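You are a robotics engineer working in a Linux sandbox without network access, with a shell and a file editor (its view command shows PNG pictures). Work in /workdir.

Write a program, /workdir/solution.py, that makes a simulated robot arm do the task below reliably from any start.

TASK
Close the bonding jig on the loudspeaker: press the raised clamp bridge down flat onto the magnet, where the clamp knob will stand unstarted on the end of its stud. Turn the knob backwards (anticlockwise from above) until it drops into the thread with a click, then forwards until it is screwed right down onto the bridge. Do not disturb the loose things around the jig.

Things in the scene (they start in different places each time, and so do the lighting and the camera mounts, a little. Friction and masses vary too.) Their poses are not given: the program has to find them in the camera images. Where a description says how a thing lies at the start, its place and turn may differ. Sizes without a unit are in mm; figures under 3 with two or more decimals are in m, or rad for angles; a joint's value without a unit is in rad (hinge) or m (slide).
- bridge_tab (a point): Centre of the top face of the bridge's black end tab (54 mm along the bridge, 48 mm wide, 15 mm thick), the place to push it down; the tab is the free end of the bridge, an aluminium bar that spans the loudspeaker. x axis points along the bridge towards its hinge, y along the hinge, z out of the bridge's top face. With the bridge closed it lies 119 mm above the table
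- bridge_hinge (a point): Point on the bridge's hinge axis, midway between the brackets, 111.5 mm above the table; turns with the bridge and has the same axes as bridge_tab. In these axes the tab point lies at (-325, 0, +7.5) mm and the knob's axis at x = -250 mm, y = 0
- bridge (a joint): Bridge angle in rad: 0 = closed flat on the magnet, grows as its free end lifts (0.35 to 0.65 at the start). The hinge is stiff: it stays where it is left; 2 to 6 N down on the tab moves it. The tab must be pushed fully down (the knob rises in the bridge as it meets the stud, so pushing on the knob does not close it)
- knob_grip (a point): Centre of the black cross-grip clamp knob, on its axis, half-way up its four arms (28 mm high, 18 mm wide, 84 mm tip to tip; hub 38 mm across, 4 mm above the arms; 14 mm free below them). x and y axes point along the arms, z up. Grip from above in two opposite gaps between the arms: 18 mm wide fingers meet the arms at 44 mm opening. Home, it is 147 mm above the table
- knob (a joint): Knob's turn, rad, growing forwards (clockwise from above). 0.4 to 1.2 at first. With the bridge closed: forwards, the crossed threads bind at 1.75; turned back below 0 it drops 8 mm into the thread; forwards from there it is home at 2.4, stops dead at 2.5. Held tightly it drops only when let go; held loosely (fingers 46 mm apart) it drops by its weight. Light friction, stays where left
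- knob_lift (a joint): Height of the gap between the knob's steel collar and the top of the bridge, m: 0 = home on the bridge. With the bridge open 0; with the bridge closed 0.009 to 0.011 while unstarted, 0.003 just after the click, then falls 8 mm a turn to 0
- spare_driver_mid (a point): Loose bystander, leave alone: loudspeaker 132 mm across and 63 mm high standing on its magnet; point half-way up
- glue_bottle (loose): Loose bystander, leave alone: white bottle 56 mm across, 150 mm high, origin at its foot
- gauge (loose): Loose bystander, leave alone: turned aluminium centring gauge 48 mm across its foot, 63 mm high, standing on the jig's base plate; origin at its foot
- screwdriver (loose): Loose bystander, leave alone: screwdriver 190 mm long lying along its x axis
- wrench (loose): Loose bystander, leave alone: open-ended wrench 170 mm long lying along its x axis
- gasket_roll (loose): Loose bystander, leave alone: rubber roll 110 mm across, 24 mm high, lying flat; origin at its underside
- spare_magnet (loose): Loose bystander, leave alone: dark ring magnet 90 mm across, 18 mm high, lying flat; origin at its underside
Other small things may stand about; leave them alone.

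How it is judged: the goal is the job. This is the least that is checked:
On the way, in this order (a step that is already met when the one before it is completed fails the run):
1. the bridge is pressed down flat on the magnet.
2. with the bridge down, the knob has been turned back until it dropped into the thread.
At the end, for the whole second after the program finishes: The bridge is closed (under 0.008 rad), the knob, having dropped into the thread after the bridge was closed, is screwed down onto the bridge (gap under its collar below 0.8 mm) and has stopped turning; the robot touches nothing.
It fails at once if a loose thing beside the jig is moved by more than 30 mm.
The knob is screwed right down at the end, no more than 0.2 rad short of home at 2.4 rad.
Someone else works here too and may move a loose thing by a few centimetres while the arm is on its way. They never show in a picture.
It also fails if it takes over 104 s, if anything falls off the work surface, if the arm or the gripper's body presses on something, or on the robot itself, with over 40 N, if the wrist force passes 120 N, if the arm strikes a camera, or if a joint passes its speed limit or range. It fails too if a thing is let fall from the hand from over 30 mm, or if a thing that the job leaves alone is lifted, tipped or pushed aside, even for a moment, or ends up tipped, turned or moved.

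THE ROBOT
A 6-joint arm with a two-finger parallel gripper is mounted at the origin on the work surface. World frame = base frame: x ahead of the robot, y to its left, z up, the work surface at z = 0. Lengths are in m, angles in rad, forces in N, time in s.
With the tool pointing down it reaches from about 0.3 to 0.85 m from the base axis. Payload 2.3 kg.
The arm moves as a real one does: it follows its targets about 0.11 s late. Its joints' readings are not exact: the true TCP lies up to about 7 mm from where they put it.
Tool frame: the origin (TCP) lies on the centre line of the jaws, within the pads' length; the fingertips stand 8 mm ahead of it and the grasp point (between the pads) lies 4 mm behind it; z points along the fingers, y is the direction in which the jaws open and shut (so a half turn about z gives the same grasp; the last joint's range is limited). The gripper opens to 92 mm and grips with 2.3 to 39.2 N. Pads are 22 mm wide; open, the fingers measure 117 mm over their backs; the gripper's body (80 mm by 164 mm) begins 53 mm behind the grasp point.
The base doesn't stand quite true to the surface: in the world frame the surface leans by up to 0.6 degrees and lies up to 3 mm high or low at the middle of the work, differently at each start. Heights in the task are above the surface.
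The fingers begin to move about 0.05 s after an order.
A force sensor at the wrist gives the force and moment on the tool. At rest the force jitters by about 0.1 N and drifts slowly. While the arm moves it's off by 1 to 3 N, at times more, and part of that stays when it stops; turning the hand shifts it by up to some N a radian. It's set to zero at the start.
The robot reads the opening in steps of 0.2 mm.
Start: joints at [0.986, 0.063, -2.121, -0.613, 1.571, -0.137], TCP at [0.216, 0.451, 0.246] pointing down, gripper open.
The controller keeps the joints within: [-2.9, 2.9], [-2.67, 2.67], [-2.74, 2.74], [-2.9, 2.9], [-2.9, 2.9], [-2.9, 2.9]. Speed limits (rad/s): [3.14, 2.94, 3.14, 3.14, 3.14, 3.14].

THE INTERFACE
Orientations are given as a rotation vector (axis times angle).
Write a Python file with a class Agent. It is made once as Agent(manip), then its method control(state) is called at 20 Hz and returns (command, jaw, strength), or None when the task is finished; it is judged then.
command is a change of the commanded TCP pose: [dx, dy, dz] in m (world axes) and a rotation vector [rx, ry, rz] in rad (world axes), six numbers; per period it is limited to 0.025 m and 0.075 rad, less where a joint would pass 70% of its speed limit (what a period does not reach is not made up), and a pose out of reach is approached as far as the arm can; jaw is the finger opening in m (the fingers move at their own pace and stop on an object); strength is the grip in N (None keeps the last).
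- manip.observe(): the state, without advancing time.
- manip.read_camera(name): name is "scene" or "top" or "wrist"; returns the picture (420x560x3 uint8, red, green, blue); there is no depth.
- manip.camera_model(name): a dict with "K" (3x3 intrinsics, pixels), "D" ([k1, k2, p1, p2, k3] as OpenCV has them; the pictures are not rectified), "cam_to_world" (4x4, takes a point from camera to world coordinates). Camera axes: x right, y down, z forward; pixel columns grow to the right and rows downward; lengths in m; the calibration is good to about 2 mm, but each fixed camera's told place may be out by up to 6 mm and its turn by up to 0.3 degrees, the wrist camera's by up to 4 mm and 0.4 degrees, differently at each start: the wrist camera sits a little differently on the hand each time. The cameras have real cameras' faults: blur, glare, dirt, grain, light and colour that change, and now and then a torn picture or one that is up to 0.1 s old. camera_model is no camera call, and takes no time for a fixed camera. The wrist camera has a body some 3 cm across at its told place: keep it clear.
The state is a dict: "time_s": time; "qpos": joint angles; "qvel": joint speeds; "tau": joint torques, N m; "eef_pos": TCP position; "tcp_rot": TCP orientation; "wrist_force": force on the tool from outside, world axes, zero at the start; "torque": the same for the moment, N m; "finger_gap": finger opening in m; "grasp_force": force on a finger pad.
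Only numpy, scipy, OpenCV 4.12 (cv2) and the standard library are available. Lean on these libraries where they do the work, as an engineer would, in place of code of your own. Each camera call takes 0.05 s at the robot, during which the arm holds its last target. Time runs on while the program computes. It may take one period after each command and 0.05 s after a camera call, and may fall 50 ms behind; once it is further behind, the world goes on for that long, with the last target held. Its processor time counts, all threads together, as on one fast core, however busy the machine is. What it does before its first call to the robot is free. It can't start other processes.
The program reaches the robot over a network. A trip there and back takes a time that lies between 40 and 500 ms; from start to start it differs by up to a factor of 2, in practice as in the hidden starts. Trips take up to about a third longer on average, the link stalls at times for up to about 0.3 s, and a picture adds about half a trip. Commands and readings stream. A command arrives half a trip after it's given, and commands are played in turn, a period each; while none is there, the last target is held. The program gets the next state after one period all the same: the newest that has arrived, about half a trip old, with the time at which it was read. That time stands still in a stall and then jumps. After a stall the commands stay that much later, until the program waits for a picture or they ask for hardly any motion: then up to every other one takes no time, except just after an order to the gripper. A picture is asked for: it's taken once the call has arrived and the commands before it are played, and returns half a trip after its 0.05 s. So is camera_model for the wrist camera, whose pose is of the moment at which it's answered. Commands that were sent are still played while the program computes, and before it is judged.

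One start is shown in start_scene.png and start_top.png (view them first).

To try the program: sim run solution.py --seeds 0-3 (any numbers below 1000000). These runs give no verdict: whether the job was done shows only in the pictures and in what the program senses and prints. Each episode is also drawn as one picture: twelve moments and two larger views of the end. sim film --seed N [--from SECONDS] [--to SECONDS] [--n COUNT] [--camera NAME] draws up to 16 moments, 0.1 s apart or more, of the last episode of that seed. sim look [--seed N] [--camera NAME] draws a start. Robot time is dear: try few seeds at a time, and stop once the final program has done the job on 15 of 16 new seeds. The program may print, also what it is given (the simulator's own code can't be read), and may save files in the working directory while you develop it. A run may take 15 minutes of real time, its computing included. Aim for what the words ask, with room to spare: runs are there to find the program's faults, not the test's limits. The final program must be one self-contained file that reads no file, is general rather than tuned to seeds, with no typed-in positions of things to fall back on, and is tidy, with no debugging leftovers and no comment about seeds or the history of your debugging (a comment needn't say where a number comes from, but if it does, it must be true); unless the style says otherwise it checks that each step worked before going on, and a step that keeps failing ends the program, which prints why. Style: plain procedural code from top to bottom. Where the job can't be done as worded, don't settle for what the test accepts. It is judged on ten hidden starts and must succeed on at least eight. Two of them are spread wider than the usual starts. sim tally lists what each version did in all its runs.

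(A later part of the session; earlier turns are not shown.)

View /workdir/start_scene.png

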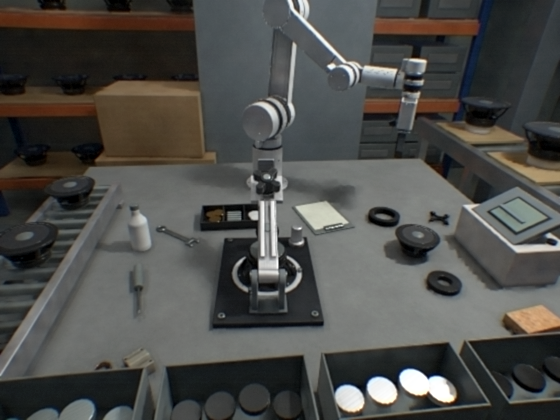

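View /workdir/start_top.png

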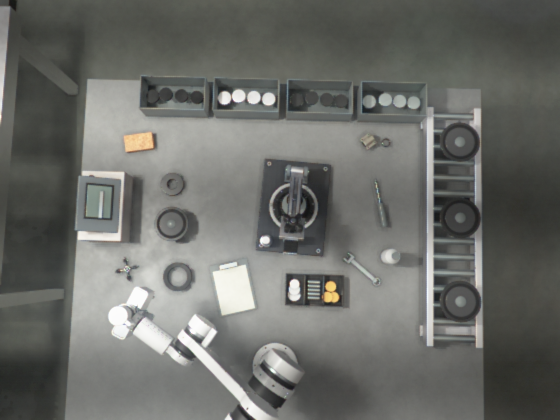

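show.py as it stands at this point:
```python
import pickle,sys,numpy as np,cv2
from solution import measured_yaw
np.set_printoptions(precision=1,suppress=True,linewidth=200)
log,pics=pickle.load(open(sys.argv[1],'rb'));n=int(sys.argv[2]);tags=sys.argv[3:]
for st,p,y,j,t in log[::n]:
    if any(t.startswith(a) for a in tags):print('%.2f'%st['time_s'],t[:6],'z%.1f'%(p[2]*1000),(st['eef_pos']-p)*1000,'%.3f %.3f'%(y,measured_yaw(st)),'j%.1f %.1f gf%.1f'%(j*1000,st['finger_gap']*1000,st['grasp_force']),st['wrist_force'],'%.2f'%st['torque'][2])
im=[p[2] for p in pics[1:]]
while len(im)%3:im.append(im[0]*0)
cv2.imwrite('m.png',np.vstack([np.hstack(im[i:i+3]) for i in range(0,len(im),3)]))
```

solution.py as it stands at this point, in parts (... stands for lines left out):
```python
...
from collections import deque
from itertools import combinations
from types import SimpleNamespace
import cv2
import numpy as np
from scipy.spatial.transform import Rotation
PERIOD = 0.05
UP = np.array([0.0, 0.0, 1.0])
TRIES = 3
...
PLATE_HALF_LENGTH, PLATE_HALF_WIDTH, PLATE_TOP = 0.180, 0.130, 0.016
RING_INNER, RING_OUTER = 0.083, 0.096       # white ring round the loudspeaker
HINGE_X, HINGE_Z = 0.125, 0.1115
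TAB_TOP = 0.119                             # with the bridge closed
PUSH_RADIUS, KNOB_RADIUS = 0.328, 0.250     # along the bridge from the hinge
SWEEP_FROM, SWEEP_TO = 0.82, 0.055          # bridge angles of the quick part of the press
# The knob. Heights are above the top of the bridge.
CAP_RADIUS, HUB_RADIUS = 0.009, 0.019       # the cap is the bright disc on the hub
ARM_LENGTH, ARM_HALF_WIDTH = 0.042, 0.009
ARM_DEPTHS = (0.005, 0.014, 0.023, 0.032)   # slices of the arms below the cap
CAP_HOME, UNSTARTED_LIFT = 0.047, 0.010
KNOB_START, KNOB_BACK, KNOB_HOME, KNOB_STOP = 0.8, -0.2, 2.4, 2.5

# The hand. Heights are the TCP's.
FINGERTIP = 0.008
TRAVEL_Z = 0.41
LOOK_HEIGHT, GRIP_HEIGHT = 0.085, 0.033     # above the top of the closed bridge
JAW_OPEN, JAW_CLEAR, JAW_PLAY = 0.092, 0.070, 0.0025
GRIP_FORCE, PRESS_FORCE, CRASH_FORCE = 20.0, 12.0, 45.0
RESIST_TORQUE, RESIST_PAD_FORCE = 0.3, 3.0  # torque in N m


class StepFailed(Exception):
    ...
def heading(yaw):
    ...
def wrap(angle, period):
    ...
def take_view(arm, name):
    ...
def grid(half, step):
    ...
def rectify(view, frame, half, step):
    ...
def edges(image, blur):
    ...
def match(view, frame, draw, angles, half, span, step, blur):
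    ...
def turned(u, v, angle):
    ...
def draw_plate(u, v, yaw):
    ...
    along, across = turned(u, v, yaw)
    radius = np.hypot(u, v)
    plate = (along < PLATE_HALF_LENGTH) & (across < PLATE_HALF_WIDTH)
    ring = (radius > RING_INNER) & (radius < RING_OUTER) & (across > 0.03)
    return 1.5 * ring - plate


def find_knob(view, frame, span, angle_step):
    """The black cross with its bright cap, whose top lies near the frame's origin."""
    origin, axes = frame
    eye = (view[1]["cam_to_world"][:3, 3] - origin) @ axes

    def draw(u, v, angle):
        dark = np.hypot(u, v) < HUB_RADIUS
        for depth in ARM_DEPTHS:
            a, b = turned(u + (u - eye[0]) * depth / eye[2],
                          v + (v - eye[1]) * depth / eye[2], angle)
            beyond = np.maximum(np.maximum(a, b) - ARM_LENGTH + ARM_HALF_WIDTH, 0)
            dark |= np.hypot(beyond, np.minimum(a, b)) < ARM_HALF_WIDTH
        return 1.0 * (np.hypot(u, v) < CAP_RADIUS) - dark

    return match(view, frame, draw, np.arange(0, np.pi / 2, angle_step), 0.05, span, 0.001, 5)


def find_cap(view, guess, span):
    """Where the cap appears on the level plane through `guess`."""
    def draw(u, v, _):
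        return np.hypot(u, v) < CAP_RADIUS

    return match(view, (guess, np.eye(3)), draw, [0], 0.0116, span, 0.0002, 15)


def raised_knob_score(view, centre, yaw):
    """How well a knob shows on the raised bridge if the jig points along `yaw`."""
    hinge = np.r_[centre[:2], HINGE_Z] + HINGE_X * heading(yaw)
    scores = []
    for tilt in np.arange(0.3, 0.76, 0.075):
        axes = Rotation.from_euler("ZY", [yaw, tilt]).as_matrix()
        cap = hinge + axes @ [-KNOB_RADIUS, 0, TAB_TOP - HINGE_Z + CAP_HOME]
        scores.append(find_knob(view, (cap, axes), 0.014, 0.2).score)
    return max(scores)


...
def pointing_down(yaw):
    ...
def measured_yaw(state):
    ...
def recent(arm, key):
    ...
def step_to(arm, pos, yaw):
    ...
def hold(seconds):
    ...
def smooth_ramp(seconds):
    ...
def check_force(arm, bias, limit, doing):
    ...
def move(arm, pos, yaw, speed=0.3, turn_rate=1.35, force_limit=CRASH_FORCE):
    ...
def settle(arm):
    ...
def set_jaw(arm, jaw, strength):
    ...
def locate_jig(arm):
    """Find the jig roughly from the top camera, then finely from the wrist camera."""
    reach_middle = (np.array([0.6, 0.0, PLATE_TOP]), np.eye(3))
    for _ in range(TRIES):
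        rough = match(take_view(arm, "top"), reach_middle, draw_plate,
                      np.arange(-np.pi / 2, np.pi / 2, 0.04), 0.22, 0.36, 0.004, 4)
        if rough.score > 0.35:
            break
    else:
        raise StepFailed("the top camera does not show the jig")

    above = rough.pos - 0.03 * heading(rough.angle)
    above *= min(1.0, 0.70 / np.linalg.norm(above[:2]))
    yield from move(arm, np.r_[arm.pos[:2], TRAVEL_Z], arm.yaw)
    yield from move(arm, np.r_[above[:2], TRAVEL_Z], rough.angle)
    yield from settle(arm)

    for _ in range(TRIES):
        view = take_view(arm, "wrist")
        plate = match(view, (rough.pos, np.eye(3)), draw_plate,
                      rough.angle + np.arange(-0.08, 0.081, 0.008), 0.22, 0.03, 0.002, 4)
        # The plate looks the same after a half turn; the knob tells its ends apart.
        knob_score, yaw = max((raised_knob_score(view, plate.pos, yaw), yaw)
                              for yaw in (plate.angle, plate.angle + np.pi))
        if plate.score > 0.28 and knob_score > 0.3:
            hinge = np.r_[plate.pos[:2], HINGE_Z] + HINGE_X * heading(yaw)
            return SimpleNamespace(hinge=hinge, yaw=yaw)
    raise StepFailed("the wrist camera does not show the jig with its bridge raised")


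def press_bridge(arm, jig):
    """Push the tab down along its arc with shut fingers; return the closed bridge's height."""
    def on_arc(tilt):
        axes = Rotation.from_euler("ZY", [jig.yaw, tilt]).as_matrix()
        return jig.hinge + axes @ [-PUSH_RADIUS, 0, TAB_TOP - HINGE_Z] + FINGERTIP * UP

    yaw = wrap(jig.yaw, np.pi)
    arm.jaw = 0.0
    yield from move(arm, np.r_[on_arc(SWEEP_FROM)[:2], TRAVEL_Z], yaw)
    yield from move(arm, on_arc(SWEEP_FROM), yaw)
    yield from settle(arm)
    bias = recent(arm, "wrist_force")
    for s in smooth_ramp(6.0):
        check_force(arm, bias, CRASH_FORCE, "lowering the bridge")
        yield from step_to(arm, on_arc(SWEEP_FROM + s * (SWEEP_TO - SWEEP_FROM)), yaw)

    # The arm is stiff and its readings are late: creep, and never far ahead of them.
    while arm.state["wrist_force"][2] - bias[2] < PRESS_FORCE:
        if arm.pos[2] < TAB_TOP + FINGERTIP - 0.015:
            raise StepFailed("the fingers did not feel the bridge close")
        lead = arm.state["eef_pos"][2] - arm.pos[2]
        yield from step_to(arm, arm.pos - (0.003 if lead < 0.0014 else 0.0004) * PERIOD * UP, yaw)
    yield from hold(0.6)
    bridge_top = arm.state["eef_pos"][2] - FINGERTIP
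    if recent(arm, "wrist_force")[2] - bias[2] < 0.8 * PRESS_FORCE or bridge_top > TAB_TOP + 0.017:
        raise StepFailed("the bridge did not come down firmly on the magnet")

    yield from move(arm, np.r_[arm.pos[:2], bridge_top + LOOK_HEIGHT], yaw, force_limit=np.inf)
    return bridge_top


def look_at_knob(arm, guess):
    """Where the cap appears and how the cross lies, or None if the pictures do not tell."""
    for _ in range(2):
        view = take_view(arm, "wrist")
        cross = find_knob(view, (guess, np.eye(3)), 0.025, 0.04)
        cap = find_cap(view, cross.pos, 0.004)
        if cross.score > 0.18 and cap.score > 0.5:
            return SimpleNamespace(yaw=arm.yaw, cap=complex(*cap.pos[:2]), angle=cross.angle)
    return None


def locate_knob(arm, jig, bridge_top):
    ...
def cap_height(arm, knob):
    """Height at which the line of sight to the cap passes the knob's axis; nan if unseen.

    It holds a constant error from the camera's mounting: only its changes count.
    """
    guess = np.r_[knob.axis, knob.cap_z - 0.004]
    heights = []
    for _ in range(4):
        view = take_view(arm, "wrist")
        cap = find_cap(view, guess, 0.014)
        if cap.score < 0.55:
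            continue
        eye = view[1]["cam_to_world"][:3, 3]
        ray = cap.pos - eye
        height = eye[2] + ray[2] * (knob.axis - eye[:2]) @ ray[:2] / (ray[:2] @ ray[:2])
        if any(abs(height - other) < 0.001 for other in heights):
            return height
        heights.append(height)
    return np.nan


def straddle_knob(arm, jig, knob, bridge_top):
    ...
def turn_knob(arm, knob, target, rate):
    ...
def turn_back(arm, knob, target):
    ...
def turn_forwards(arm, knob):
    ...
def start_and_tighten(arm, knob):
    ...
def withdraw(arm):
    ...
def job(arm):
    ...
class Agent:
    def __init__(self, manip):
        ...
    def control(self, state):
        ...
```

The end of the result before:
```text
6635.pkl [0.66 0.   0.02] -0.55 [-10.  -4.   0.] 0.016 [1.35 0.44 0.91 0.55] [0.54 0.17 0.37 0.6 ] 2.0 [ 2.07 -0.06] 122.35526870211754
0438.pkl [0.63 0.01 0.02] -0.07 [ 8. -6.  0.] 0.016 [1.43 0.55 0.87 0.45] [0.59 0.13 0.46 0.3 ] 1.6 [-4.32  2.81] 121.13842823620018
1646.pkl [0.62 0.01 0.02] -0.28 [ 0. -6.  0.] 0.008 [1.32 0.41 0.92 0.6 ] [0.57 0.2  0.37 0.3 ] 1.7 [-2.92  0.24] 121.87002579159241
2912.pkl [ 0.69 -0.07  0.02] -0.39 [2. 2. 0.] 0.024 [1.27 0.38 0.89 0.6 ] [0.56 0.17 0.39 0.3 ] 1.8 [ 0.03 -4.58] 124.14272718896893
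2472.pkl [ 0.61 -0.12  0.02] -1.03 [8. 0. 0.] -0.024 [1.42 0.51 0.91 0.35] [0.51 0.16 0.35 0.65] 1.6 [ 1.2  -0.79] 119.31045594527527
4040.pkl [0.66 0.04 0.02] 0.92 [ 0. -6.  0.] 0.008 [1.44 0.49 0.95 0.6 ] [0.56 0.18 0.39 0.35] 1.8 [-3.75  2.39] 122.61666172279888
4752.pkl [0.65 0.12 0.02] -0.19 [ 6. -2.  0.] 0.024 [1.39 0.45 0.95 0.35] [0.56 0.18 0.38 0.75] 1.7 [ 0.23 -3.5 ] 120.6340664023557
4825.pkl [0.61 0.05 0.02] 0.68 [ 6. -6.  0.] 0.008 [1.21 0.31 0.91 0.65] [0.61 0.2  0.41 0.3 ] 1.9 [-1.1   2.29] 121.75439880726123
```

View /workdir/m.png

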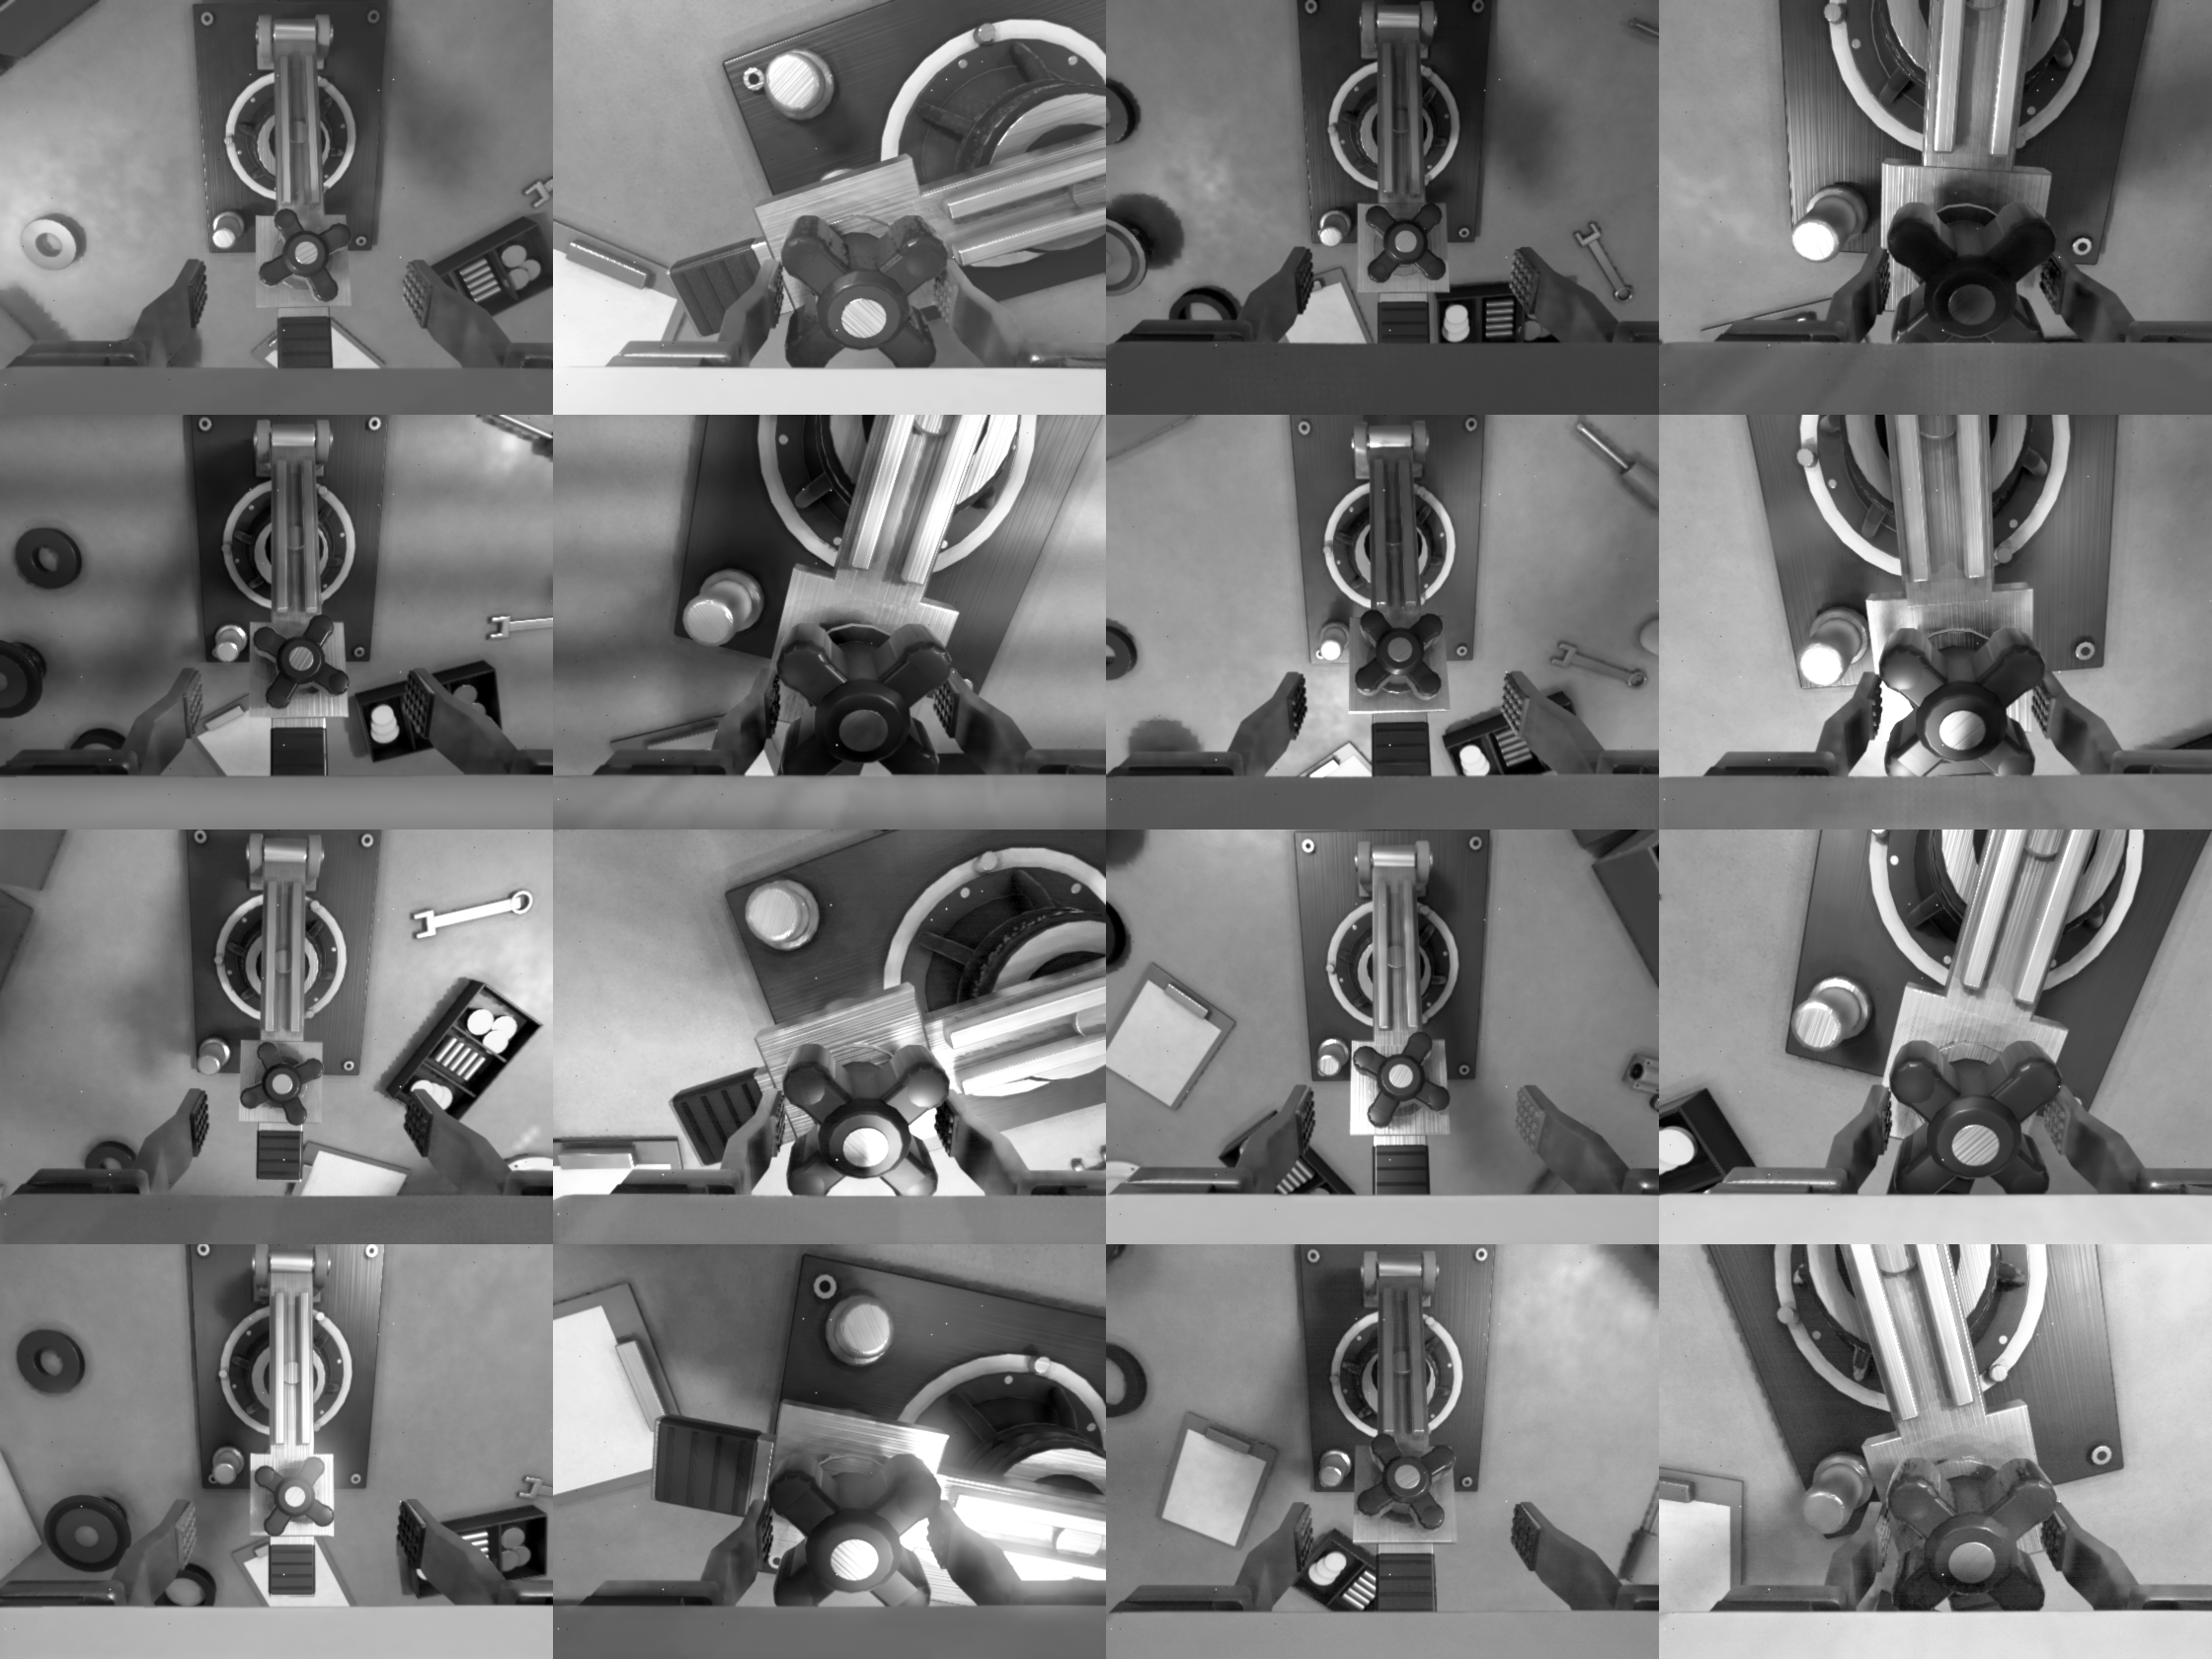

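```bash
cd /workdir; python3 - <<'E'
s=open('solution.py').read()
def rep(a,b):
    global s
    assert s.count(a)==1,a
    s=s.replace(a,b)
rep('''def find_cap(view, guess, span):
    """Where the cap appears on the level plane through `guess`."""''','''def find_cap(view, frame, span):
    """The bright cap alone, placed finely on the frame's plane."""''')
rep("match(view, (guess, np.eye(3)), draw, [0]","match(view, frame, draw, [0]")
rep("find_cap(view, cross.pos, 0.004)","find_cap(view, level(cross.pos), 0.004)")
rep("find_cap(view, guess, 0.014)","find_cap(view, level(guess), 0.014)")
rep("find_knob(view, (guess, np.eye(3))","find_knob(view, level(guess)")
rep("def wrap(",'''def level(origin):
    return np.asarray(origin), np.eye(3)


def wrap(''')
rep("np.arange(0.3, 0.76, 0.075)","np.arange(0.25, 0.8, 0.06)")
rep("        scores.append(find_knob(view, (cap, axes), 0.014, 0.2).score)\n","""        cross = find_knob(view, (cap, axes), 0.014, 0.2)
        scores.append(cross.score + find_cap(view, (cross.pos, axes), 0.004).score)
""")
rep("def find_knob(",'''def find_plate(arm, camera, guess, yaws, span, step):
    """The better fit of two pictures, since one may be torn, and its view."""
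    views = [take_view(arm, camera) for _ in range(2)]
    fits = [(match(view, level(guess), draw_plate, yaws, 0.22, span, step, 4), view)
            for view in views]
    return max(fits, key=lambda fit: fit[0].score)


def find_knob(''')
a=s.index("    reach_middle =");b=s.index("            hinge = np.r_[plate.pos")
s=s[:a]+'''    for _ in range(TRIES):
        rough, _ = find_plate(arm, "top", [REACH_MIDDLE, 0.0, PLATE_TOP],
                              np.arange(-np.pi / 2, np.pi / 2, 0.04), 0.36, 0.004)
        if rough.score > 0.3:
            break
    else:
        raise StepFailed("the top camera does not show the jig")

    yield from move(arm, np.r_[arm.pos[:2], TRAVEL_Z], arm.yaw)
    for setback in (0.03, 0.09, -0.01):
        above = (rough.pos - setback * heading(rough.angle))[:2]
        above *= min(1.0, TRAVEL_REACH / np.linalg.norm(above))
        yield from move(arm, np.r_[above, TRAVEL_Z], rough.angle)
        yield from settle(arm)
        plate, view = find_plate(arm, "wrist", rough.pos,
                                 rough.angle + np.arange(-0.08, 0.081, 0.008), 0.03, 0.002)
        # The plate looks the same after a half turn; the knob tells its ends apart.
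        knob_score, yaw = max((raised_knob_score(view, plate.pos, yaw), yaw)
                              for yaw in (plate.angle, plate.angle + np.pi))
        if plate.score > 0.25 and knob_score > 0.85:
'''+s[b:]
rep("TRAVEL_Z = 0.41\n","TRAVEL_Z, TRAVEL_REACH = 0.41, 0.70\nREACH_MIDDLE = 0.58                         # the search for the jig covers the arm's reach\n")
rep("yaw = wrap(jig.yaw, np.pi)","yaw = arm.yaw + wrap(jig.yaw - arm.yaw, np.pi)")
rep("# The hand. Heights are the TCP's.","# The hand. Heights are those of the TCP.")
open('solution.py','w').write(s)
E
sim run solution.py --seeds 100-107
```

```text
seed 100: ran (63.06 s, 1.96 s of it while the program computed)
  peaks (forces smoothed over 0.04 s; joint_speed as a share of its limit): {'wrist_N': 30.51, 'joint_speed': 0.42}
  printed:
    turned back: the knob is 6.6 mm lower
    turned forwards: tight at 2.60 rad, 9.4 mm lower
    done: the bridge is closed and the knob is screwed down
seed 101: ran (61.52 s, 2.12 s of it while the program computed)
  peaks (forces smoothed over 0.04 s; joint_speed as a share of its limit): {'wrist_N': 28.04, 'joint_speed': 0.42}
  printed:
    turned back: the knob is 6.3 mm lower
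    turned forwards: tight at 2.58 rad, 9.2 mm lower
    done: the bridge is closed and the knob is screwed down
seed 102: ran (56.44 s, 2.33 s of it while the program computed)
  peaks (forces smoothed over 0.04 s; joint_speed as a share of its limit): {'wrist_N': 32.16, 'joint_speed': 0.42}
  printed:
    turned back: the knob is 7.4 mm lower
    turned forwards: tight at 2.58 rad, 9.7 mm lower
    done: the bridge is closed and the knob is screwed down
seed 103: ran (60.3 s, 2.03 s of it while the program computed)
  peaks (forces smoothed over 0.04 s; joint_speed as a share of its limit): {'wrist_N': 37.03, 'joint_speed': 0.44}
  printed:
    turned back: the knob is 7.4 mm lower
    turned forwards: tight at 2.60 rad, 9.9 mm lower
    done: the bridge is closed and the knob is screwed down
seed 104: ran (56.93 s, 2.23 s of it while the program computed)
  peaks (forces smoothed over 0.04 s; joint_speed as a share of its limit): {'wrist_N': 30.17, 'joint_speed': 0.42}
  printed:
    turned back: the knob is 7.5 mm lower
    turned forwards: tight at 2.59 rad, 9.6 mm lower
    done: the bridge is closed and the knob is screwed down
seed 105: ran (31.14 s, 1.8 s of it while the program computed)
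  peaks (forces smoothed over 0.04 s; joint_speed as a share of its limit): {'wrist_N': 49.82, 'joint_speed': 0.3}
  printed:
    stopped: the fingers did not feel the bridge close
seed 106: ran (59.87 s, 2.58 s of it while the program computed)
  peaks (forces smoothed over 0.04 s; joint_speed as a share of its limit): {'wrist_N': 44.32, 'joint_speed': 0.42}
  printed:
    turned back: the knob is 7.1 mm lower
    turned forwards: tight at 2.58 rad, 9.3 mm lower
    done: the bridge is closed and the knob is screwed down
seed 107: ran (59.2 s, 2.32 s of it while the program computed)
  peaks (forces smoothed over 0.04 s; joint_speed as a share of its limit): {'wrist_N': 28.01, 'joint_speed': 0.43}
  printed:
    turned back: the knob is 7.4 mm lower
    turned forwards: tight at 2.59 rad, 10.2 mm lower
    done: the bridge is closed and the knob is screwed down
seed 100 drawn, picture: /workdir/pics/film_30_100.png
seed 101 drawn, picture: /workdir/pics/film_30_101.png
seed 102 drawn, picture: /workdir/pics/film_30_102.png
seed 103 drawn, picture: /workdir/pics/film_30_103.png
seed 104 drawn, picture: /workdir/pics/film_30_104.png
seed 105 drawn, picture: /workdir/pics/film_30_105.png
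seed 106 drawn, picture: /workdir/pics/film_30_106.png
seed 107 drawn, picture: /workdir/pics/film_30_107.png
8 run
```

View /workdir/pics/film_30_105.png

```bash
cd /workdir; cat solution.py dbg_tail.py > dbg.py; sim run dbg.py --seeds 105,106 | tee out.txt; for f in $(grep -o 'd/r_[0-9]*.pkl' out.txt); do echo $f; python3 show.py $f 5 press | tail -n +12; done
```

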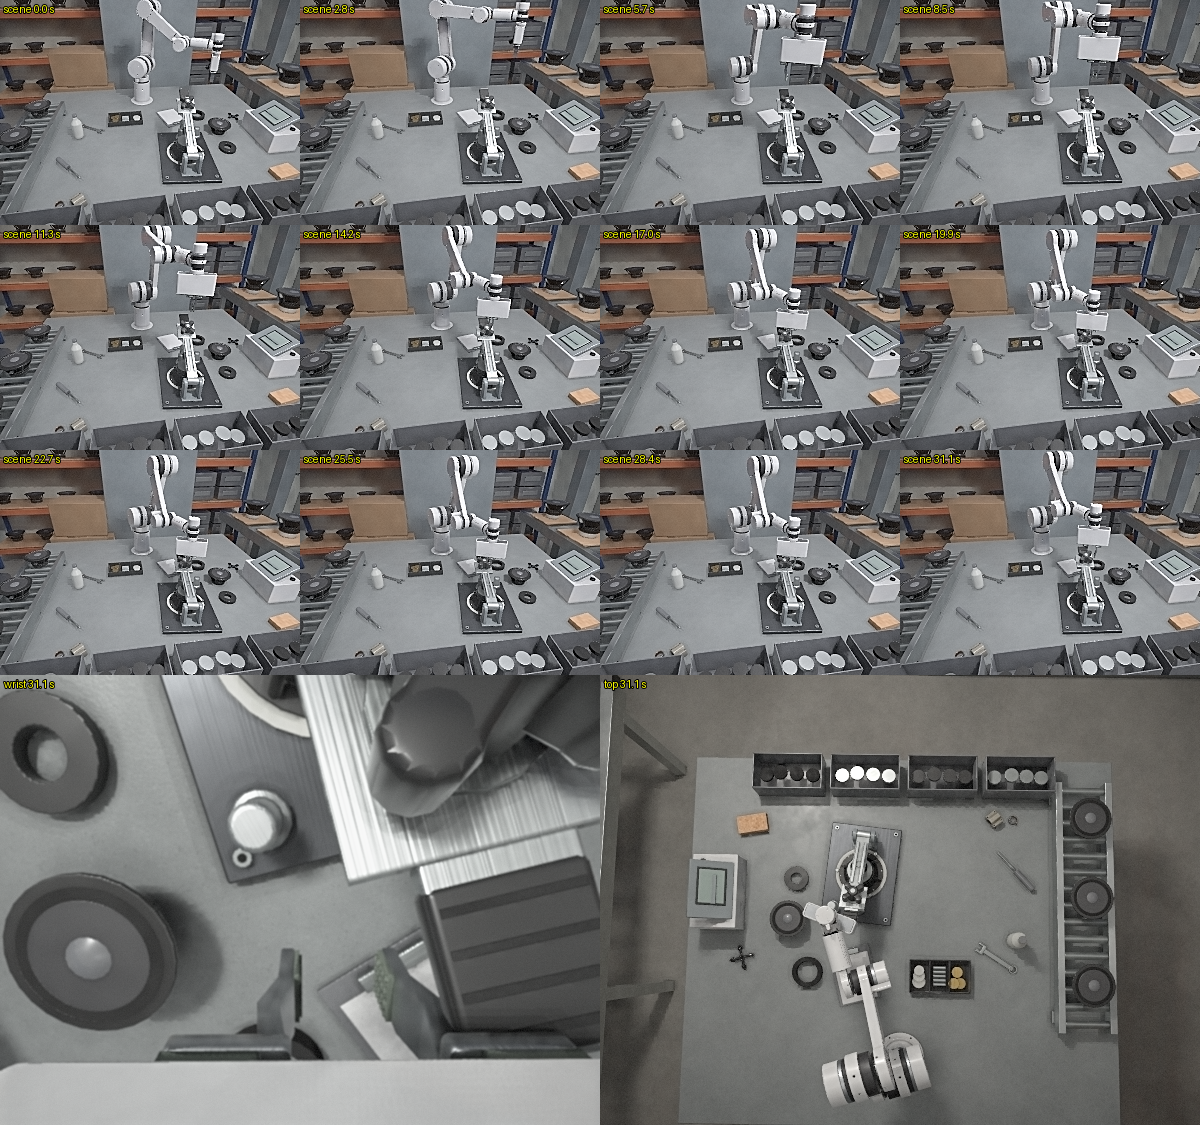

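```text
seed 105: ran (31.14 s, 1.8 s of it while the program computed)
  peaks (forces smoothed over 0.04 s; joint_speed as a share of its limit): {'wrist_N': 49.82, 'joint_speed': 0.3}
  printed:
    stopped: the fingers did not feel the bridge close
    d/r_1799225958585.pkl [0.3, 0.3, 0.32, 0.32, 0.15, 0.4, 0.15, 0.41, 0.16, 0.31, 0.19, 0.41, 0.18, 0.4, 0.2, 0.89, 0.37, 0.76, 0.25, 0.55, 0.15, 0.37, 0.15, 0.1, 0.14, 0.14, 0.15, 0.15, 0.17, 0.27, 0.18, 0.25, 0.18, 0.26, 0.16, 0.25, 0.17, 0.29, 0.21, 0.23, 0.15, 0.24, 0.2, 0.13]
seed 106: ran (59.34 s, 2.19 s of it while the program computed)
  peaks (forces smoothed over 0.04 s; joint_speed as a share of its limit): {'wrist_N': 40.03, 'joint_speed': 0.42}
  printed:
    turned back: the knob is 6.8 mm lower
    turned forwards: tight at 2.58 rad, 9.0 mm lower
    done: the bridge is closed and the knob is screwed down
    d/r_1799226041145.pkl [0.64, 0.64, 0.43, 0.42, 0.3, 0.52, 0.39, 0.7, 0.44, 0.84, 0.42, 0.86, 0.34, 0.77, 0.23, 0.61, 0.17, 0.17, 0.14, 0.22, 0.14, 0.12, 0.12, 0.08, 0.14, 0.43, 0.16, 0.32, 0.15, 0.34, 0.13, 0.34, 0.15, 0.3, 0.14, 0.33, 0.15, 0.34, 0.15, 0.36, 0.16, 0.29, 0.16, 0.13, 0.47, 0.84, 0.4, 0.87, 0.33, 0.93, 0.79, 0.79, 0.8, 0.8, 0.75, 0.75]
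seed 105 drawn, picture: /workdir/pics/film_32_105.png
seed 106 drawn, picture: /workdir/pics/film_32_106.png
2 run
d/r_1799225958585.pkl
10.43 press_ z363.6 [ 1.  -0.2  0.9] -0.371 -0.371 j0.0 0.5 gf0.0 [ 2.  -2.5  0.1] -0.01
10.73 press_ z361.7 [ 2.5 -0.7  2.1] -0.371 -0.370 j0.0 0.5 gf0.0 [ 1.7 -2.6 -0. ] -0.01
10.98 press_ z358.4 [ 4.4 -1.5  4.3] -0.371 -0.371 j0.0 0.5 gf0.0 [ 1.6 -2.7  0.1] -0.03
11.12 press_ z353.4 [ 7.8 -2.9  8. ] -0.371 -0.371 j0.0 0.5 gf0.0 [ 1.8 -2.5 -0. ] -0.02
11.48 press_ z346.4 [10.2 -3.9 11. ] -0.371 -0.371 j0.0 0.5 gf0.0 [ 1.7 -2.6  0.1] -0.02
11.72 press_ z337.4 [14.4 -5.4 16.1] -0.371 -0.371 j0.0 0.5 gf0.0 [ 1.7 -2.5 -0.1] -0.01
11.98 press_ z326.4 [16.5 -6.2 20.2] -0.371 -0.371 j0.0 0.5 gf0.0 [ 2.2 -2.4 -0.1] -0.02
12.22 press_ z313.4 [18.3 -6.9 24.4] -0.371 -0.371 j0.0 0.5 gf0.0 [ 1.8 -2.9  0.3] -0.01
12.47 press_ z298.7 [19.1 -7.2 28.1] -0.371 -0.371 j0.0 0.5 gf0.0 [ 1.9 -2.5 -0.2] -0.02
12.74 press_ z282.5 [18.4 -6.9 30.4] -0.371 -0.371 j0.0 0.5 gf0.0 [ 1.6 -2.3 -0.1] -0.01
12.98 press_ z265.3 [17.7 -6.7 33.3] -0.371 -0.371 j0.0 0.5 gf0.0 [ 1.8 -2.6  0.1] -0.04
13.22 press_ z247.5 [16.7 -6.3 36.5] -0.371 -0.371 j0.0 0.5 gf0.0 [ 1.7 -2.9  0.3] -0.01
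13.47 press_ z229.8 [14.3 -5.3 36.2] -0.371 -0.371 j0.0 0.5 gf0.0 [ 1.3 -2.7  0.3] -0.01
13.74 press_ z212.8 [11.4 -4.2 34.1] -0.371 -0.371 j0.0 0.5 gf0.0 [ 2.5 -2.9 -0.2] -0.02
13.97 press_ z197.0 [10.  -3.5 34.8] -0.371 -0.371 j0.0 0.5 gf2.8 [-2.6 -4.6  5.5] -0.13
14.24 press_ z182.9 [ 6.9 -2.3 29.8] -0.371 -0.371 j0.0 0.5 gf2.3 [-2.8 -3.4  4.9] -0.13
14.48 press_ z170.8 [ 5.  -1.7 26.1] -0.371 -0.371 j0.0 0.5 gf1.9 [-1.9 -3.4  3.5] -0.09
14.74 press_ z161.1 [ 3.3 -1.1 21.2] -0.371 -0.371 j0.0 0.5 gf1.7 [-2.  -2.7  3.6] -0.09
14.99 press_ z153.9 [ 2.1 -0.6 16.6] -0.371 -0.371 j0.0 0.5 gf1.5 [-0.7 -2.8  2.9] -0.08
15.24 press_ z149.0 [ 1.3 -0.3 11.9] -0.371 -0.371 j0.0 0.5 gf1.4 [-0.7 -2.9  3.1] -0.09
15.48 press_ z146.3 [ 0.8 -0.1  7.7] -0.371 -0.371 j0.0 0.5 gf1.3 [-0.6 -3.   2.5] -0.07
15.73 press_ z145.2 [0.4 0.1 4. ] -0.371 -0.371 j0.0 0.5 gf1.2 [-1.  -2.6  2.6] -0.08
15.99 press_ z145.0 [0.2 0.1 1.5] -0.371 -0.371 j0.0 0.5 gf1.2 [-0.5 -2.7  2.8] -0.09
16.23 press_ z144.3 [0.2 0.2 1.2] -0.371 -0.371 j0.0 0.5 gf1.2 [-0.5 -3.   2.7] -0.08
16.49 press_ z143.5 [0.2 0.2 1.3] -0.371 -0.371 j0.0 0.5 gf1.2 [-0.3 -2.7  2.7] -0.09
16.73 press_ z142.8 [0.1 0.2 1.2] -0.371 -0.371 j0.0 0.5 gf1.2 [-0.3 -2.1  2.7] -0.07
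16.98 press_ z142.0 [0.1 0.2 1.3] -0.371 -0.371 j0.0 0.5 gf1.2 [-0.4 -2.3  2.9] -0.08
17.23 press_ z141.3 [0.1 0.2 1.2] -0.371 -0.371 j0.0 0.5 gf1.2 [-0.3 -2.5  2.6] -0.08
17.49 press_ z140.5 [0.1 0.2 1.2] -0.371 -0.371 j0.0 0.5 gf1.2 [-0.6 -2.3  2.7] -0.08
17.72 press_ z139.8 [0.1 0.2 1.3] -0.371 -0.371 j0.0 0.5 gf1.2 [-0.7 -2.2  2.5] -0.11
17.98 press_ z139.0 [0.1 0.2 1.3] -0.371 -0.371 j0.0 0.5 gf1.2 [-0.7 -2.4  2.6] -0.08
18.23 press_ z138.3 [0.1 0.2 1.2] -0.371 -0.371 j0.0 0.5 gf1.2 [-0.7 -2.5  2.5] -0.11
18.48 press_ z137.5 [0.1 0.2 1.2] -0.371 -0.371 j0.0 0.5 gf1.2 [-0.7 -2.6  2.5] -0.11
18.73 press_ z136.8 [0.1 0.2 1.2] -0.371 -0.371 j0.0 0.5 gf1.2 [-0.2 -2.3  2.8] -0.09
18.98 press_ z136.0 [0.1 0.2 1.2] -0.371 -0.371 j0.0 0.5 gf1.2 [-0.4 -2.3  2.5] -0.08
19.23 press_ z135.3 [0.1 0.2 1.3] -0.371 -0.371 j0.0 0.5 gf1.2 [-0.5 -2.4  2.4] -0.08
19.49 press_ z134.5 [0.1 0.2 1.2] -0.371 -0.371 j0.0 0.5 gf1.2 [-0.4 -2.4  2.2] -0.09
19.73 press_ z133.8 [0.1 0.2 1.3] -0.371 -0.371 j0.0 0.5 gf1.2 [-0.7 -2.4  2.4] -0.08
19.99 press_ z133.0 [0.1 0.1 1.2] -0.371 -0.371 j0.0 0.5 gf1.2 [-0.3 -2.1  2.3] -0.06
20.24 press_ z132.3 [0.1 0.2 1.3] -0.371 -0.371 j0.0 0.5 gf1.1 [-0.3 -2.4  2.5] -0.08
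20.48 press_ z131.5 [0.1 0.2 1.2] -0.371 -0.371 j0.0 0.5 gf1.1 [-0.3 -2.2  2.5] -0.07
20.74 press_ z130.8 [0.1 0.1 1.2] -0.371 -0.371 j0.0 0.5 gf1.1 [-0.3 -2.6  2.1] -0.09
20.98 press_ z130.0 [0.1 0.2 1.2] -0.371 -0.371 j0.0 0.5 gf1.1 [-0.3 -2.5  2. ] -0.07
21.23 press_ z129.3 [0.1 0.2 1.2] -0.371 -0.371 j0.0 0.5 gf1.1 [-0.5 -2.4  2.1] -0.09
21.49 press_ z128.5 [0.1 0.2 1.2] -0.371 -0.371 j0.0 0.5 gf1.1 [-0.2 -2.5  2.5] -0.08
21.58 press_ z128.0 [0.1 0.2 1.5] -0.371 -0.371 j0.0 0.5 gf1.1 [-0.2 -2.4  2.4] -0.07
21.97 press_ z127.3 [0.1 0.2 1.3] -0.371 -0.371 j0.0 0.5 gf1.1 [-0.3 -2.5  2.4] -0.05
22.23 press_ z126.5 [0.1 0.2 1.4] -0.371 -0.371 j0.0 0.5 gf1.1 [ 0.1 -2.4  2.5] -0.06
22.48 press_ z125.8 [0.1 0.2 1.4] -0.371 -0.371 j0.0 0.5 gf1.1 [-0.3 -2.2  2.5] -0.07
22.67 press_ z125.0 [0.1 0.2 1.5] -0.371 -0.371 j0.0 0.5 gf1.1 [-0.3 -2.2  2.4] -0.07
22.98 press_ z124.5 [0.1 0.2 1.1] -0.371 -0.371 j0.0 0.5 gf1.1 [-0.5 -2.   2.3] -0.09
23.24 press_ z123.8 [0.1 0.2 1.3] -0.371 -0.371 j0.0 0.5 gf1.1 [-0.5 -2.   2.3] -0.07
23.48 press_ z123.2 [0.3 0.2 1.4] -0.371 -0.371 j0.0 0.5 gf0.9 [ 0.4 -2.9  2.4] -0.05
23.74 press_ z122.4 [0.1 0.1 1.2] -0.371 -0.371 j0.0 0.5 gf0.9 [ 0.2 -2.6  2.2] -0.08
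23.98 press_ z121.7 [0.1 0.1 1.3] -0.371 -0.371 j0.0 0.5 gf0.9 [ 0.1 -2.5  2. ] -0.08
24.22 press_ z120.9 [0.1 0.1 1.3] -0.371 -0.371 j0.0 0.5 gf0.9 [ 0.3 -2.5  2.2] -0.06
24.49 press_ z120.2 [0.2 0.2 1.3] -0.371 -0.371 j0.0 0.5 gf0.9 [ 0.5 -2.8  2. ] -0.06
24.74 press_ z119.4 [0.1 0.1 1.2] -0.371 -0.371 j0.0 0.5 gf0.9 [ 0.4 -2.6  2.2] -0.06
24.98 press_ z118.7 [0.1 0.1 1.3] -0.371 -0.371 j0.0 0.5 gf0.9 [ 0.5 -2.8  2. ] -0.04
25.24 press_ z117.9 [0.1 0.2 1.2] -0.371 -0.371 j0.0 0.5 gf0.9 [ 0.2 -2.8  2. ] -0.05
25.48 press_ z117.2 [0.1 0.2 1.2] -0.371 -0.371 j0.0 0.5 gf0.9 [-0.1 -2.6  2. ] -0.06
25.73 press_ z116.4 [0.1 0.2 1.3] -0.371 -0.371 j0.0 0.5 gf0.9 [ 0.2 -2.7  2.3] -0.07
25.99 press_ z115.7 [0.1 0.2 1.2] -0.371 -0.371 j0.0 0.5 gf0.9 [ 0.3 -2.7  1.9] -0.06
26.24 press_ z114.9 [0.1 0.2 1.2] -0.371 -0.371 j0.0 0.5 gf0.9 [ 0.2 -2.7  1.9] -0.06
26.48 press_ z114.2 [0.1 0.1 1.3] -0.371 -0.371 j0.0 0.5 gf0.9 [ 0.5 -2.5  2. ] -0.05
26.74 press_ z113.4 [0.1 0.2 1.2] -0.371 -0.371 j0.0 0.5 gf0.9 [ 0.5 -2.7  1.8] -0.06
26.99 press_ z112.7 [0.1 0.2 1.2] -0.371 -0.371 j0.0 0.5 gf0.9 [ 0.5 -2.5  1.8] -0.05
27.22 press_ z111.9 [0.1 0.2 1.3] -0.371 -0.371 j0.0 0.5 gf0.9 [ 0.4 -2.5  1.8] -0.05
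d/r_1799226041145.pkl
10.79 press_ z363.6 [ 1.  -0.   0.8] -0.251 -0.251 j0.0 0.5 gf0.0 [ 2.3 -1.4 -0. ] 0.03
11.03 press_ z361.7 [ 2.4 -0.5  1.9] -0.251 -0.251 j0.0 0.5 gf0.0 [ 2.1 -1.8  0.3] 0.03
11.28 press_ z358.4 [ 4.1 -1.   4. ] -0.251 -0.251 j0.0 0.5 gf0.0 [ 2.7 -1.5  0.2] 0.04
11.53 press_ z353.4 [ 6.1 -1.4  6.1] -0.251 -0.251 j0.0 0.5 gf0.0 [ 2.3 -1.5  0.3] 0.03
11.79 press_ z346.4 [ 7.8 -1.9  8.2] -0.251 -0.251 j0.0 0.5 gf0.0 [ 2.3 -1.6  0.2] 0.03
12.04 press_ z337.4 [ 9.4 -2.3 10.6] -0.251 -0.251 j0.0 0.5 gf0.0 [ 1.7 -1.4  0.2] 0.03
12.28 press_ z326.4 [11.  -2.6 13.3] -0.251 -0.251 j0.0 0.5 gf0.0 [ 2.1 -1.5 -0. ] 0.03
12.52 press_ z313.4 [14.4 -3.5 18.8] -0.251 -0.251 j0.0 0.5 gf0.0 [ 2.6 -1.8  0.8] 0.03
12.78 press_ z298.7 [13.6 -3.3 19.9] -0.251 -0.251 j0.0 0.5 gf0.0 [ 2.  -1.1  0.4] 0.03
13.04 press_ z282.5 [13.2 -3.2 21.7] -0.251 -0.251 j0.0 0.5 gf0.0 [ 2.5 -1.9  0.4] 0.02
13.29 press_ z265.3 [12.3 -3.  23.2] -0.251 -0.251 j0.0 0.5 gf0.0 [ 1.8 -1.4  0.9] 0.05
13.53 press_ z247.5 [11.3 -2.7 24.9] -0.251 -0.251 j0.0 0.5 gf0.0 [ 2.2 -1.5  0.6] 0.03
13.79 press_ z229.8 [ 9.9 -2.3 25. ] -0.251 -0.251 j0.0 0.5 gf0.8 [ 2.2 -1.9  1.7] 0.03
14.04 press_ z212.8 [ 8.  -1.9 23.7] -0.251 -0.251 j0.0 0.5 gf0.9 [ 4.8 -2.1  1.8] 0.05
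14.29 press_ z197.0 [ 6.1 -1.4 21.9] -0.251 -0.251 j0.0 0.5 gf0.9 [ 4.7 -2.   1.4] 0.02
14.53 press_ z182.9 [ 4.6 -1.  20.2] -0.251 -0.251 j0.0 0.5 gf0.8 [ 4.2 -1.7  1.1] 0.03
14.79 press_ z170.8 [ 3.1 -0.6 16.9] -0.251 -0.251 j0.0 0.5 gf0.8 [ 4.4 -2.   1.7] 0.04
15.02 press_ z161.1 [ 2.3 -0.4 15. ] -0.251 -0.251 j0.0 0.5 gf0.8 [ 3.8 -1.7  1.4] 0.01
15.29 press_ z153.9 [ 1.3 -0.1 10.5] -0.251 -0.251 j0.0 0.5 gf0.8 [ 3.6 -1.3  1.8] 0.00
15.53 press_ z149.0 [ 0.8 -0.   7.5] -0.251 -0.251 j0.0 0.5 gf0.7 [ 3.6 -1.5  1.4] 0.03
15.78 press_ z146.3 [0.5 0.1 4.6] -0.251 -0.251 j0.0 0.5 gf0.7 [ 3.5 -1.5  1.5] 0.03
16.04 press_ z145.2 [0.3 0.1 2.1] -0.251 -0.251 j0.0 0.5 gf0.7 [ 4.  -1.3  1.5] 0.02
16.29 press_ z145.0 [0.1 0.2 0.6] -0.251 -0.251 j0.0 0.5 gf0.7 [ 3.6 -1.5  1.7] 0.02
16.54 press_ z144.3 [0.1 0.1 0.9] -0.251 -0.251 j0.0 0.5 gf0.7 [ 3.6 -1.4  2. ] 0.01
16.79 press_ z143.5 [0.1 0.2 1.1] -0.251 -0.251 j0.0 0.5 gf0.7 [ 3.1 -1.2  1.7] 0.01
17.04 press_ z142.8 [0.  0.2 1. ] -0.251 -0.251 j0.0 0.5 gf0.7 [ 2.9 -0.6  1.7] 0.02
17.27 press_ z142.0 [0.  0.2 1. ] -0.251 -0.251 j0.0 0.5 gf0.9 [ 2.6 -0.4  2.1] 0.02
17.54 press_ z141.3 [0.  0.2 1.1] -0.251 -0.251 j0.0 0.5 gf1.8 [ 1.2 -0.3  3.8] 0.02
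17.73 press_ z140.5 [0.  0.2 1.2] -0.251 -0.251 j0.0 0.5 gf1.8 [ 1.  -0.1  4. ] 0.04
18.04 press_ z139.8 [-0.   0.2  1. ] -0.251 -0.251 j0.0 0.5 gf1.8 [0.3 0.5 4. ] 0.03
18.27 press_ z139.0 [0.  0.2 1.1] -0.251 -0.251 j0.0 0.5 gf1.8 [-0.1  0.7  4. ] 0.03
18.53 press_ z138.3 [-0.   0.2  1.1] -0.251 -0.251 j0.0 0.5 gf1.8 [-0.5  0.8  4. ] 0.03
18.77 press_ z137.5 [-0.1  0.2  1.1] -0.251 -0.251 j0.0 0.5 gf1.8 [-0.9  1.4  4. ] 0.02
19.04 press_ z136.8 [0.  0.1 1.1] -0.251 -0.251 j0.0 0.5 gf1.8 [-1.   0.8  4.2] 0.05
19.28 press_ z136.0 [-0.   0.2  1.1] -0.251 -0.251 j0.0 0.5 gf1.8 [-1.2  1.   3.9] 0.02
19.53 press_ z135.3 [0.  0.1 1.4] -0.251 -0.251 j0.0 0.5 gf1.8 [-1.5  0.9  4. ] 0.04
19.79 press_ z134.5 [0.1 0.1 1.4] -0.251 -0.251 j0.0 0.5 gf1.8 [-1.3  0.2  3.9] 0.07
20.03 press_ z133.8 [0.  0.1 1.4] -0.251 -0.251 j0.0 0.5 gf1.8 [-1.6  0.8  4. ] 0.05
20.29 press_ z133.0 [0.1 0.1 1.4] -0.251 -0.251 j0.0 0.5 gf1.8 [-1.5  0.1  3.9] 0.05
20.53 press_ z132.3 [0.1 0.1 1.4] -0.251 -0.251 j0.0 0.5 gf1.9 [-1.5  0.2  4. ] 0.04
20.78 press_ z131.5 [0.1 0.1 1.4] -0.251 -0.251 j0.0 0.5 gf1.9 [-1.6  0.5  4. ] 0.05
21.04 press_ z130.8 [0.1 0.1 1.4] -0.251 -0.251 j0.0 0.5 gf1.9 [-1.7  0.6  3.7] 0.05
21.27 press_ z130.0 [0.1 0.1 1.4] -0.251 -0.251 j0.0 0.5 gf1.9 [-1.6  0.1  3.9] 0.06
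21.52 press_ z129.3 [0.1 0.1 1.5] -0.251 -0.251 j0.0 0.5 gf1.9 [-1.7  0.3  4. ] 0.07
21.79 press_ z128.5 [0.1 0.1 1.4] -0.251 -0.251 j0.0 0.5 gf1.9 [-1.9  0.2  4. ] 0.05
22.04 press_ z127.8 [0.1 0.1 1.4] -0.251 -0.251 j0.0 0.5 gf3.6 [-5.   0.3  7.3] 0.04
22.29 press_ z127.8 [0.1 0.2 1.2] -0.251 -0.251 j0.0 0.5 gf11.6 [-17.5   0.7  23.4] 0.08
22.54 press_ z127.8 [0.1 0.2 1.2] -0.251 -0.251 j0.0 0.5 gf15.5 [-23.4   0.9  31. ] 0.10
22.78 press_ z130.2 [ 0.1  0.2 -1.2] -0.251 -0.251 j0.0 0.5 gf15.5 [-23.4   0.8  30.9] 0.08
23.04 press_ z155.5 [ -0.    0.1 -26.4] -0.251 -0.251 j0.0 0.5 gf3.7 [ 1.4 -0.1  7.3] 0.05
23.29 press_ z191.5 [ -2.    0.2 -47. ] -0.251 -0.251 j0.0 0.5 gf0.0 [ 0.9 -2.  -0.1] 0.03
23.53 press_ z205.8 [ -0.    0.1 -22.9] -0.251 -0.251 j0.0 0.5 gf0.0 [ 2.5 -1.6 -0. ] 0.03
```

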